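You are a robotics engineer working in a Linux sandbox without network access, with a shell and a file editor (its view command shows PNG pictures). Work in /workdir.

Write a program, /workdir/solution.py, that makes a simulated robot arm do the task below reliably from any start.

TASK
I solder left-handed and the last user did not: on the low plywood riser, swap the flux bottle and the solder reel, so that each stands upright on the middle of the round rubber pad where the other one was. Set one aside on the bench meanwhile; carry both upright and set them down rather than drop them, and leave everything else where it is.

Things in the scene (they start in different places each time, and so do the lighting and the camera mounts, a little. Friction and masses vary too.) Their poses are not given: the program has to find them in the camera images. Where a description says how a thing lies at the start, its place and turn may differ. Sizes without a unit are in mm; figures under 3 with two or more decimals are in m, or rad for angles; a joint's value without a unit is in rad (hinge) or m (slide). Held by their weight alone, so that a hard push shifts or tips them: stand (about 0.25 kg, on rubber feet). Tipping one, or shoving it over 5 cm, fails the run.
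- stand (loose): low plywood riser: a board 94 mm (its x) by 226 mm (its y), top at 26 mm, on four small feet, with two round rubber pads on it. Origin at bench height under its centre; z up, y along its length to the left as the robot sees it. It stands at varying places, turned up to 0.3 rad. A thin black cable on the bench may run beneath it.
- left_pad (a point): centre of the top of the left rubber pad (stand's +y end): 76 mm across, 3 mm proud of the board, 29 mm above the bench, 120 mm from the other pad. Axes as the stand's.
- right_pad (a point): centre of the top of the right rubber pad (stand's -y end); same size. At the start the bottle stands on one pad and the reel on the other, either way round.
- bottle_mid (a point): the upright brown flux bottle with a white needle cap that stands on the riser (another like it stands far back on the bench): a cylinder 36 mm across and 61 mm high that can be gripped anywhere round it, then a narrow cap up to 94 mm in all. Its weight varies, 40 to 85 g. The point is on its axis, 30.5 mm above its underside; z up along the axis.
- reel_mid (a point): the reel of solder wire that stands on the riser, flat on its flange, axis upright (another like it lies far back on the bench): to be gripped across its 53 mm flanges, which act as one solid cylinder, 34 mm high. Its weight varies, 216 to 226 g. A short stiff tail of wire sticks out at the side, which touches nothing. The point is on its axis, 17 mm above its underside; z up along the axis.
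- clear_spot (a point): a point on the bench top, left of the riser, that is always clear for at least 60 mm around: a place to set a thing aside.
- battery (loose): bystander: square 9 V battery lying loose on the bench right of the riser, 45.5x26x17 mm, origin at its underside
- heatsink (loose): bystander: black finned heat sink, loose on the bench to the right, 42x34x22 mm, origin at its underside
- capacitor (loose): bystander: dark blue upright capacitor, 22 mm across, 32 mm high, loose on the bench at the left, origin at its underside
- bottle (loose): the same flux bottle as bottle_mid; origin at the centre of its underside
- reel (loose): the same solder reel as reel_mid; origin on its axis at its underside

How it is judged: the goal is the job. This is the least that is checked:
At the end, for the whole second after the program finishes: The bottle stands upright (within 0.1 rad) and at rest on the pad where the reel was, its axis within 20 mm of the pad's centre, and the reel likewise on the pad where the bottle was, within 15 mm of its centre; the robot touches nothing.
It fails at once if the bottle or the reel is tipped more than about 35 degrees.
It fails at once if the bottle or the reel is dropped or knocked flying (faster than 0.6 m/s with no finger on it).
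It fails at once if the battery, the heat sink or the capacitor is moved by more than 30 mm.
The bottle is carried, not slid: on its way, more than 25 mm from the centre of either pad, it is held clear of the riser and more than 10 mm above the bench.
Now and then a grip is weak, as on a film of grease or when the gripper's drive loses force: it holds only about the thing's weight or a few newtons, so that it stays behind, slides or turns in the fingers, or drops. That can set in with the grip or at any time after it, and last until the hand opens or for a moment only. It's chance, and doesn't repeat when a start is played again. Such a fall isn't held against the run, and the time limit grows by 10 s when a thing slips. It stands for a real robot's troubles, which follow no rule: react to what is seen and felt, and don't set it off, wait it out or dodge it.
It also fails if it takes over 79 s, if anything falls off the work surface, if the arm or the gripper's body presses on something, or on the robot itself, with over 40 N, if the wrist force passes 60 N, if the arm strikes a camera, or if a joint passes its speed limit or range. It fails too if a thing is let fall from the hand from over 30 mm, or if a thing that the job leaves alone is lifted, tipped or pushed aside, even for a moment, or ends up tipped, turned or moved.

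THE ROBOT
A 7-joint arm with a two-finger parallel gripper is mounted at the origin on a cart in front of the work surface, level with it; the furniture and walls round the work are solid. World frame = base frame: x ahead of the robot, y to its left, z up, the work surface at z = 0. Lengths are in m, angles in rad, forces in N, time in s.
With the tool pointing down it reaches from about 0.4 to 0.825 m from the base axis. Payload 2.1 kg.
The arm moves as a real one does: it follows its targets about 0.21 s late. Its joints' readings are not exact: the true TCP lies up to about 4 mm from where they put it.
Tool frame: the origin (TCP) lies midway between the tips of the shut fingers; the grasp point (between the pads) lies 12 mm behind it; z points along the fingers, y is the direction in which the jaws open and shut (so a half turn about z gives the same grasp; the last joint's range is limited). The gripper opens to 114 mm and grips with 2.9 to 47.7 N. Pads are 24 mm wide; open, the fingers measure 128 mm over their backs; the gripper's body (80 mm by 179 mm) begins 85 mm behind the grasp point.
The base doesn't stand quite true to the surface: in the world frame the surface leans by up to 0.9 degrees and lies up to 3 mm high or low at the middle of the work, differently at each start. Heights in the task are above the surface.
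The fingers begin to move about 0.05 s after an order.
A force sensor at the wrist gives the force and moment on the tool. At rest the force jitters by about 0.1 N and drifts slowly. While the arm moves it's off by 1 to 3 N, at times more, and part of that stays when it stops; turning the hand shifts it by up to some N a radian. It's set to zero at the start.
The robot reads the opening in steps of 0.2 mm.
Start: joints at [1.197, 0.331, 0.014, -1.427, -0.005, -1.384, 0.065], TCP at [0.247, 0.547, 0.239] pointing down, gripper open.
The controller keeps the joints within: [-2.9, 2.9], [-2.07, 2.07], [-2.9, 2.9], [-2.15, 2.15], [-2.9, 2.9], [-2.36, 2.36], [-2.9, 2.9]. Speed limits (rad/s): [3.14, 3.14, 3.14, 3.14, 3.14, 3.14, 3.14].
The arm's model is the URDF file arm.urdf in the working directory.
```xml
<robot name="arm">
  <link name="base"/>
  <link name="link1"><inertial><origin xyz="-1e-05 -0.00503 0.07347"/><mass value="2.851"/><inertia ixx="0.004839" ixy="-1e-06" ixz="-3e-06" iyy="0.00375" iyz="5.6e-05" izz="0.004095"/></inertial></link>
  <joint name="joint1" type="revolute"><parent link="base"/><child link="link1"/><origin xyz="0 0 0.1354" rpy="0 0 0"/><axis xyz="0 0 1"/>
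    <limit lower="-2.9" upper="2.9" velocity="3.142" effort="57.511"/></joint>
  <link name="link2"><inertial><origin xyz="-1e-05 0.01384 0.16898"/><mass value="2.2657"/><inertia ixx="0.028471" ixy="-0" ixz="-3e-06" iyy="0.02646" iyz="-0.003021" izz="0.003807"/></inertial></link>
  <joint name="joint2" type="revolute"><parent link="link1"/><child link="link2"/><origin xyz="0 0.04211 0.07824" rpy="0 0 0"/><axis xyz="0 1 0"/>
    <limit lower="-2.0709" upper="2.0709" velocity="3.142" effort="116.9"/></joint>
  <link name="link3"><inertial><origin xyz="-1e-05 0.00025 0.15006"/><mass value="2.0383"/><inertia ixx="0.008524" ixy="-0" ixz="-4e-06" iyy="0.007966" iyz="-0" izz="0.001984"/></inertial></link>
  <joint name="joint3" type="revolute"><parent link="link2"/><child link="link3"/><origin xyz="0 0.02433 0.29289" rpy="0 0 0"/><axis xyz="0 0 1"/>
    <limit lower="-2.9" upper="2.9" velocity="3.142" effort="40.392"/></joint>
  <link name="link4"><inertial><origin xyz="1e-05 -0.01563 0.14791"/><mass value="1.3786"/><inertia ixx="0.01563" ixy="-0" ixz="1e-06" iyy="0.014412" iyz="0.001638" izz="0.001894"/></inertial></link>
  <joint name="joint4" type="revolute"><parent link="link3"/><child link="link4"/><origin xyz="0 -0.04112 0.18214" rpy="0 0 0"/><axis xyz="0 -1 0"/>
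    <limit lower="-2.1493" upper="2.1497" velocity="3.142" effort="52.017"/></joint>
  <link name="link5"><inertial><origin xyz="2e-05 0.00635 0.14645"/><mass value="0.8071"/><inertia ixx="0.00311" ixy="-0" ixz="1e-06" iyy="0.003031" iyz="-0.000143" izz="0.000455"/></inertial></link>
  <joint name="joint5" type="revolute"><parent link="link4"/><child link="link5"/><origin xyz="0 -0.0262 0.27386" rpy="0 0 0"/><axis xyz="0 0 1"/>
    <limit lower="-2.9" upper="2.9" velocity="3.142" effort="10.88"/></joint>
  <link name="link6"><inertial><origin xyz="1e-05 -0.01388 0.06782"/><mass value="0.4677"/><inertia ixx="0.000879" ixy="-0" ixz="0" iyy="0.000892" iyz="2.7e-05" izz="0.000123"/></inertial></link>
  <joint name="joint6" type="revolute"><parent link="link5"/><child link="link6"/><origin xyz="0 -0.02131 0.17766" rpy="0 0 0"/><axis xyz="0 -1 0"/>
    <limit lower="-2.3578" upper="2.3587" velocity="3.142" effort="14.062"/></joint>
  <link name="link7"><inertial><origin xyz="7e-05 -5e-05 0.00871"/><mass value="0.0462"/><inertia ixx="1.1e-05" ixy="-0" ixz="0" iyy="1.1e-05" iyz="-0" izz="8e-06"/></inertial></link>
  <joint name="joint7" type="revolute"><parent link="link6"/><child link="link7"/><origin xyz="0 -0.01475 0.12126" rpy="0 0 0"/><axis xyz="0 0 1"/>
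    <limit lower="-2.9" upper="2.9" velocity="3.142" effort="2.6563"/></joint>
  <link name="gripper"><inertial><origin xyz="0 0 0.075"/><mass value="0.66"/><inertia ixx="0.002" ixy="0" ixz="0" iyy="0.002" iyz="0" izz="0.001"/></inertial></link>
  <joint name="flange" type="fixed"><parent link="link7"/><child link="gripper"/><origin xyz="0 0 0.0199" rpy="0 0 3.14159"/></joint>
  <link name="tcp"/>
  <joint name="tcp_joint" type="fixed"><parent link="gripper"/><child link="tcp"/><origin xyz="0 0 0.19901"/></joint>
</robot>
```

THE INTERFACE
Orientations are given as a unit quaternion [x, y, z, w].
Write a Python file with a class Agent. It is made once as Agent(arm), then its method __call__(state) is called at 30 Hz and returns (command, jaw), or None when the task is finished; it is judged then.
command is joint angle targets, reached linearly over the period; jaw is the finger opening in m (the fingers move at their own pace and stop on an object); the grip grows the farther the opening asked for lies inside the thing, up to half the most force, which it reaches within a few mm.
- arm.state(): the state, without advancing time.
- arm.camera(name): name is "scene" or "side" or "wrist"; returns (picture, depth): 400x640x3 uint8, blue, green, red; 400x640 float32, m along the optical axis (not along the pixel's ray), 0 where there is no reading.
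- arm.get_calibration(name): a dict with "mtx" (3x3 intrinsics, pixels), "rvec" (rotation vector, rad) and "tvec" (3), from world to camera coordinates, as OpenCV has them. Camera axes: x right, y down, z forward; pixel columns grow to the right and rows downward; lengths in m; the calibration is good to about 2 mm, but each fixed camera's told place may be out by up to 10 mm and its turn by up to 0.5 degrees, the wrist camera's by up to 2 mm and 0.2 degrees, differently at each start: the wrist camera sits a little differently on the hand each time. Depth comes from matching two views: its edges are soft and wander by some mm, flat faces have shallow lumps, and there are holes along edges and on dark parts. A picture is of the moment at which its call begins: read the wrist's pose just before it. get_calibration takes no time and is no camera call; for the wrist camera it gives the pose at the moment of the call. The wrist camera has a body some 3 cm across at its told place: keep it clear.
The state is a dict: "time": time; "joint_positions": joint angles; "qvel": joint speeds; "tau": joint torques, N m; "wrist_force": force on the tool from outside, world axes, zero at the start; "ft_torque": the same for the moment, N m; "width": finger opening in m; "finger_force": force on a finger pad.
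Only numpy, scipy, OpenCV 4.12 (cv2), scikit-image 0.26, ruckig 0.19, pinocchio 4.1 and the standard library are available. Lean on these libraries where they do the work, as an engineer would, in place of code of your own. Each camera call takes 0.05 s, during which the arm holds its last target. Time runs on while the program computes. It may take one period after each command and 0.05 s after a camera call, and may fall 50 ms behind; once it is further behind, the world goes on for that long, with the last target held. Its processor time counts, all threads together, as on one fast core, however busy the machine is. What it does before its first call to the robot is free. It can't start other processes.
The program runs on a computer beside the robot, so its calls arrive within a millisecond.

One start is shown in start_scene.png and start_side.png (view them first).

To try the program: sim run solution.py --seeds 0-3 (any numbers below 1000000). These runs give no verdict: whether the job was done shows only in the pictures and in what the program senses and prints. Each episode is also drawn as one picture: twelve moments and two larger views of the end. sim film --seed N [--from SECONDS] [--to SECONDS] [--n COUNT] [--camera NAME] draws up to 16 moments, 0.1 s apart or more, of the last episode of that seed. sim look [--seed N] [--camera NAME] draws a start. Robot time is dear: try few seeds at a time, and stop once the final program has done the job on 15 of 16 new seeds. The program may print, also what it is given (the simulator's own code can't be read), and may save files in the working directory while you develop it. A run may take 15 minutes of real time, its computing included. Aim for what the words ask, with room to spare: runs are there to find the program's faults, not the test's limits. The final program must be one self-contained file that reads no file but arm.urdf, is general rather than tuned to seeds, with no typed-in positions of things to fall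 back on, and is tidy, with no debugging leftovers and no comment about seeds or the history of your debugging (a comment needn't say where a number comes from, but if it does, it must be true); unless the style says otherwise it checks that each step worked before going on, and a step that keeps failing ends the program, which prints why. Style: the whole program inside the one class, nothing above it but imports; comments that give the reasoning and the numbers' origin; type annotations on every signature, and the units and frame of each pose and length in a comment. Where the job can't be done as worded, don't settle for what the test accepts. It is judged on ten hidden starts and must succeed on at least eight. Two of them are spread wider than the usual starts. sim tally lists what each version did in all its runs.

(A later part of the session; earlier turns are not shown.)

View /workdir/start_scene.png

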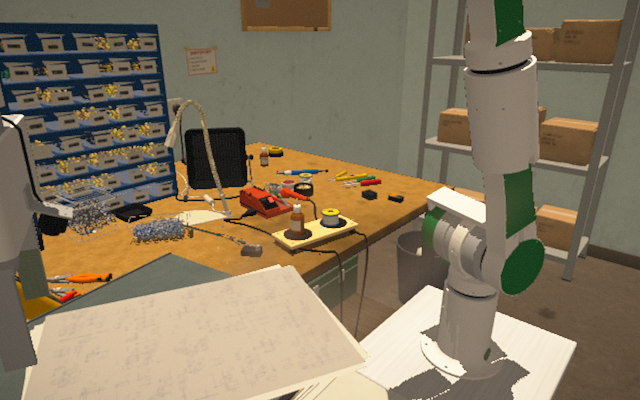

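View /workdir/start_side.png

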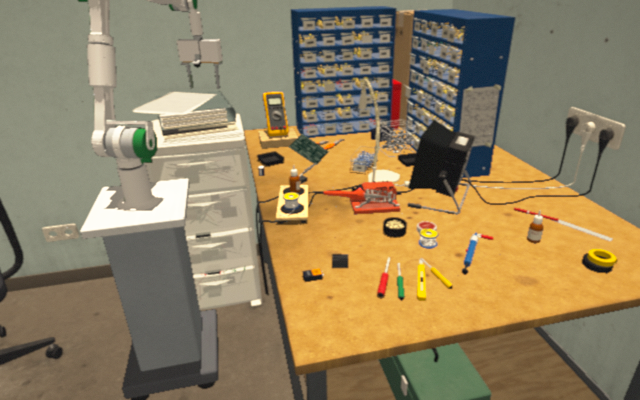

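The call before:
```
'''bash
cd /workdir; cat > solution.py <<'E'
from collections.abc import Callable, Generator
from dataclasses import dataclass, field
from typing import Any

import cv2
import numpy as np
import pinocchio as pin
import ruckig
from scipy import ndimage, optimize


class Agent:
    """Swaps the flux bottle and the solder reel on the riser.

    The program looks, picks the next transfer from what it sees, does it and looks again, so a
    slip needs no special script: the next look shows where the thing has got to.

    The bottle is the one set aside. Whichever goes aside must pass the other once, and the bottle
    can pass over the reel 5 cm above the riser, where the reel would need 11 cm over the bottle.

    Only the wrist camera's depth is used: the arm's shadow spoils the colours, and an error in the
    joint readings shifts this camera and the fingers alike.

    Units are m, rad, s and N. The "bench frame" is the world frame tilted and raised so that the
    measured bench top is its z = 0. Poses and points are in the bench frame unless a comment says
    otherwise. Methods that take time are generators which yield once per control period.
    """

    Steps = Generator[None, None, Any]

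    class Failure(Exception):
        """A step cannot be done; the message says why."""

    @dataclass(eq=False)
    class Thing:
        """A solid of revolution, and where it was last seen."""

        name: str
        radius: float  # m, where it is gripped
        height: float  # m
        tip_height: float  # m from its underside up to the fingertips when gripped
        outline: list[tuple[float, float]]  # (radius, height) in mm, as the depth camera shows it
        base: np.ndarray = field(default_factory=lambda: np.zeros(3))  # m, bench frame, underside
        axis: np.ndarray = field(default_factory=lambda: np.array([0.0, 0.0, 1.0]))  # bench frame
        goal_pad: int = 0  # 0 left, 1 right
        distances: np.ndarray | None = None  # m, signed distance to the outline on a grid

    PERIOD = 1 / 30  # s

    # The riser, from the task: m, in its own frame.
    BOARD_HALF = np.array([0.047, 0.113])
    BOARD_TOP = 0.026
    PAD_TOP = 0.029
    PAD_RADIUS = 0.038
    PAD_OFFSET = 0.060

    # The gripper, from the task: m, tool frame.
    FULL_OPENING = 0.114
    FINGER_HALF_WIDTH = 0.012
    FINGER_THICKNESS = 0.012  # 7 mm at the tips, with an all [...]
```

View /workdir/pics/a.png

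```text
True [ 0.49  -0.355  0.05 ] 0.04014086723327637 0.008029460906982422 0.042577266693115234
[ 0.4901 -0.354   0.0455] 0.019788265228271484
True [ 0.4899 -0.405   0.0281] [-0.005  -0.0153  0.9999]
True [ 0.4895 -0.289   0.0293] [-0.0019 -0.0024  1.    ]
  riser [ 0.4899 -0.3535  0.0442] True [0.6076 0.0619 0.0445] 1.322 0.22s True [ 0.4904 -0.2892  0.0292] 0.010 0.13s 
  riser [ 0.4901 -0.3539  0.0459] True [ 0.4899 -0.405   0.0281] 0.016 0.02s True [ 0.4895 -0.289   0.0293] 0.003 0.01s 
  riser [ 0.4904 -0.3535  0.0486] True [ 0.4899 -0.4054  0.0284] 0.008 0.01s True [ 0.4904 -0.2892  0.0293] 0.004 0.01s 
  riser [ 0.49   -0.3501  0.0429] True [0.6437 0.0833 0.0537] 1.789 0.20s True [ 0.4914 -0.289   0.0293] 0.003 0.13s 
aside [ 0.4775 -0.185 ] 0.0 0.0 0.07354164123535156
True [ 0.485 -0.255 -0.3  ] 0.026581287384033203 0.007181644439697266 0.04141426086425781
[ 0.4882 -0.2519 -0.2924] 0.02553844451904297
True [ 0.4762 -0.2983  0.0292] [-0.0198 -0.0089  0.9998]
True [ 0.4968 -0.2036  0.0298] [-0.0056 -0.0008  1.    ]
  riser [ 0.4878 -0.2524 -0.294 ] True [0.5872 0.0907 0.0634] 1.237 0.10s True [ 0.4964 -0.2044  0.0297] 0.004 0.02s 
  riser [ 0.4882 -0.2519 -0.2937] True [ 0.4762 -0.2982  0.0292] 0.022 0.02s True [ 0.4968 -0.2036  0.0298] 0.006 0.01s 
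  riser [ 0.4887 -0.2514 -0.2899] True [ 0.4765 -0.3012  0.0291] 0.033 0.01s True [ 0.4965 -0.2034  0.0299] 0.005 0.01s 
  riser [ 0.4886 -0.2515 -0.292 ] True [ 0.4746 -0.2992  0.0292] 0.004 0.01s True [ 0.4975 -0.2058  0.0299] 0.002 0.11s 
aside [ 0.62 -0.17] 0.0 0.0 0.0797882080078125
True [ 0.49  -0.375 -0.25 ] 0.026248693466186523 0.007487297058105469 0.04146885871887207
[ 0.4902 -0.3749 -0.2501] 0.020611286163330078
True [ 0.4633 -0.4184  0.0291] [-0.0117  0.0041  0.9999]
True [ 0.5069 -0.3157  0.0299] [-0.004   0.0009  1.    ]
  riser [ 0.4897 -0.3757 -0.2486] True [0.6498 0.0919 0.0576] 1.802 0.21s True [ 0.5062 -0.3171  0.0297] 0.012 0.13s 
  riser [ 0.4901 -0.3749 -0.2504] True [ 0.4633 -0.4184  0.0291] 0.013 0.01s True [ 0.5069 -0.3157  0.0299] 0.004 0.01s 
  riser [ 0.4905 -0.3743 -0.2499] True [ 0.4635 -0.4173  0.0291] 0.012 0.01s True [ 0.5067 -0.3144  0.0299] 0.004 0.01s 
  riser [ 0.4911 -0.3713 -0.2483] True [0.6327 0.0745 0.0504] 1.705 0.23s True [ 0.5066 -0.317   0.0299] 0.005 0.13s 
aside [ 0.47 -0.19] -1.25 0.0 0.07855987548828125
True [ 0.465 -0.335  0.25 ] 0.023339271545410156 0.007555961608886719 0.040903329849243164
[ 0.4657 -0.3306  0.2656] 0.022240161895751953
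True [ 0.4746 -0.3745  0.0288] [-0.0101  0.0008  0.9999]
True [ 0.4476 -0.2745  0.0296] [0.0025 0.0042 1.    ]
  riser [ 0.4654 -0.3319  0.2695] True [0.6495 0.0936 0.0578] 1.818 0.18s True [ 0.4474 -0.2756  0.0297] 0.012 0.13s 
  riser [ 0.4657 -0.3305  0.2658] True [ 0.4746 -0.3745  0.0288] 0.010 0.01s True [ 0.4476 -0.2745  0.0296] 0.005 0.01s 
  riser [ 0.4663 -0.3306  0.266 ] True [ 0.4745 -0.3746  0.0288] 0.009 0.02s True [ 0.4483 -0.2741  0.0297] 0.004 0.01s 
  riser [ 0.4666 -0.3287  0.2665] True [0.5859 0.0577 0.0418] 1.396 0.24s True [ 0.4487 -0.2752  0.0296] 0.001 0.14s 
aside [ 0.475  -0.1525] 1.0 0.0 0.07860994338989258
True [ 0.5   -0.175 -0.25 ] 0.026813030242919922 0.007245540618896484 0.04044628143310547
[ 0.5003 -0.1775 -0.2533] 0.026536941528320312
True [ 0.4944 -0.2386  0.0284] [-0.022   0.003   0.9998]
True [ 0.514  -0.1255  0.0293] [-0.0011  0.0082  1.    ]
  riser [ 0.4998 -0.1782 -0.2528] True [0.65   0.0891 0.0558] 1.759 0.22s True [ 0.5132 -0.1248  0.0291] 0.013 0.12s 
  riser [ 0.5004 -0.1775 -0.2534] True [ 0.4945 -0.2386  0.0284] 0.023 0.01s True [ 0.514  -0.1255  0.0293] 0.008 0.01s 
  riser [ 0.5007 -0.1781 -0.2525] True [ 0.4942 -0.2389  0.0284] 0.022 0.01s True [ 0.5145 -0.1247  0.0293] 0.007 0.01s 
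  riser [ 0.5006 -0.1767 -0.2518] True [ 0.494  -0.2362  0.0285] 0.016 0.10s True [ 0.5138 -0.1253  0.0293] 0.002 0.12s 
aside [ 0.62   -0.0425] 0.0 0.0 0.08061552047729492
True [ 0.495 -0.265 -0.15 ] 0.027313947677612305 0.00711369514465332 0.041398048400878906
[ 0.4965 -0.2608 -0.1348] 0.021886110305786133
True [ 0.5119 -0.21    0.0285] [0.0131 0.0287 0.9995]
True [ 0.4869 -0.33    0.0294] [-0.0003  0.0005  1.    ]
  riser [ 0.496  -0.2617 -0.1336] True [0.6511 0.088  0.0558] 1.790 0.23s True [0.5689 0.1088 0.0555] 0.542 0.14s 
  riser [ 0.4966 -0.2609 -0.1348] True [ 0.512  -0.21    0.0285] 0.032 0.12s True [ 0.4869 -0.33    0.0294] 0.001 0.01s 
  riser [ 0.4969 -0.2613 -0.1341] True [ 0.5133 -0.2086  0.0286] 0.011 0.01s True [ 0.4874 -0.3292  0.0294] 0.002 0.01s 
  riser [ 0.4964 -0.2593 -0.1349] True [0.5431 0.1118 0.0806] 1.865 0.11s True [ 0.4874 -0.3298  0.0295] 0.001 0.01s 
aside [ 0.625  -0.1625] 0.0 0.0 0.07961750030517578
```

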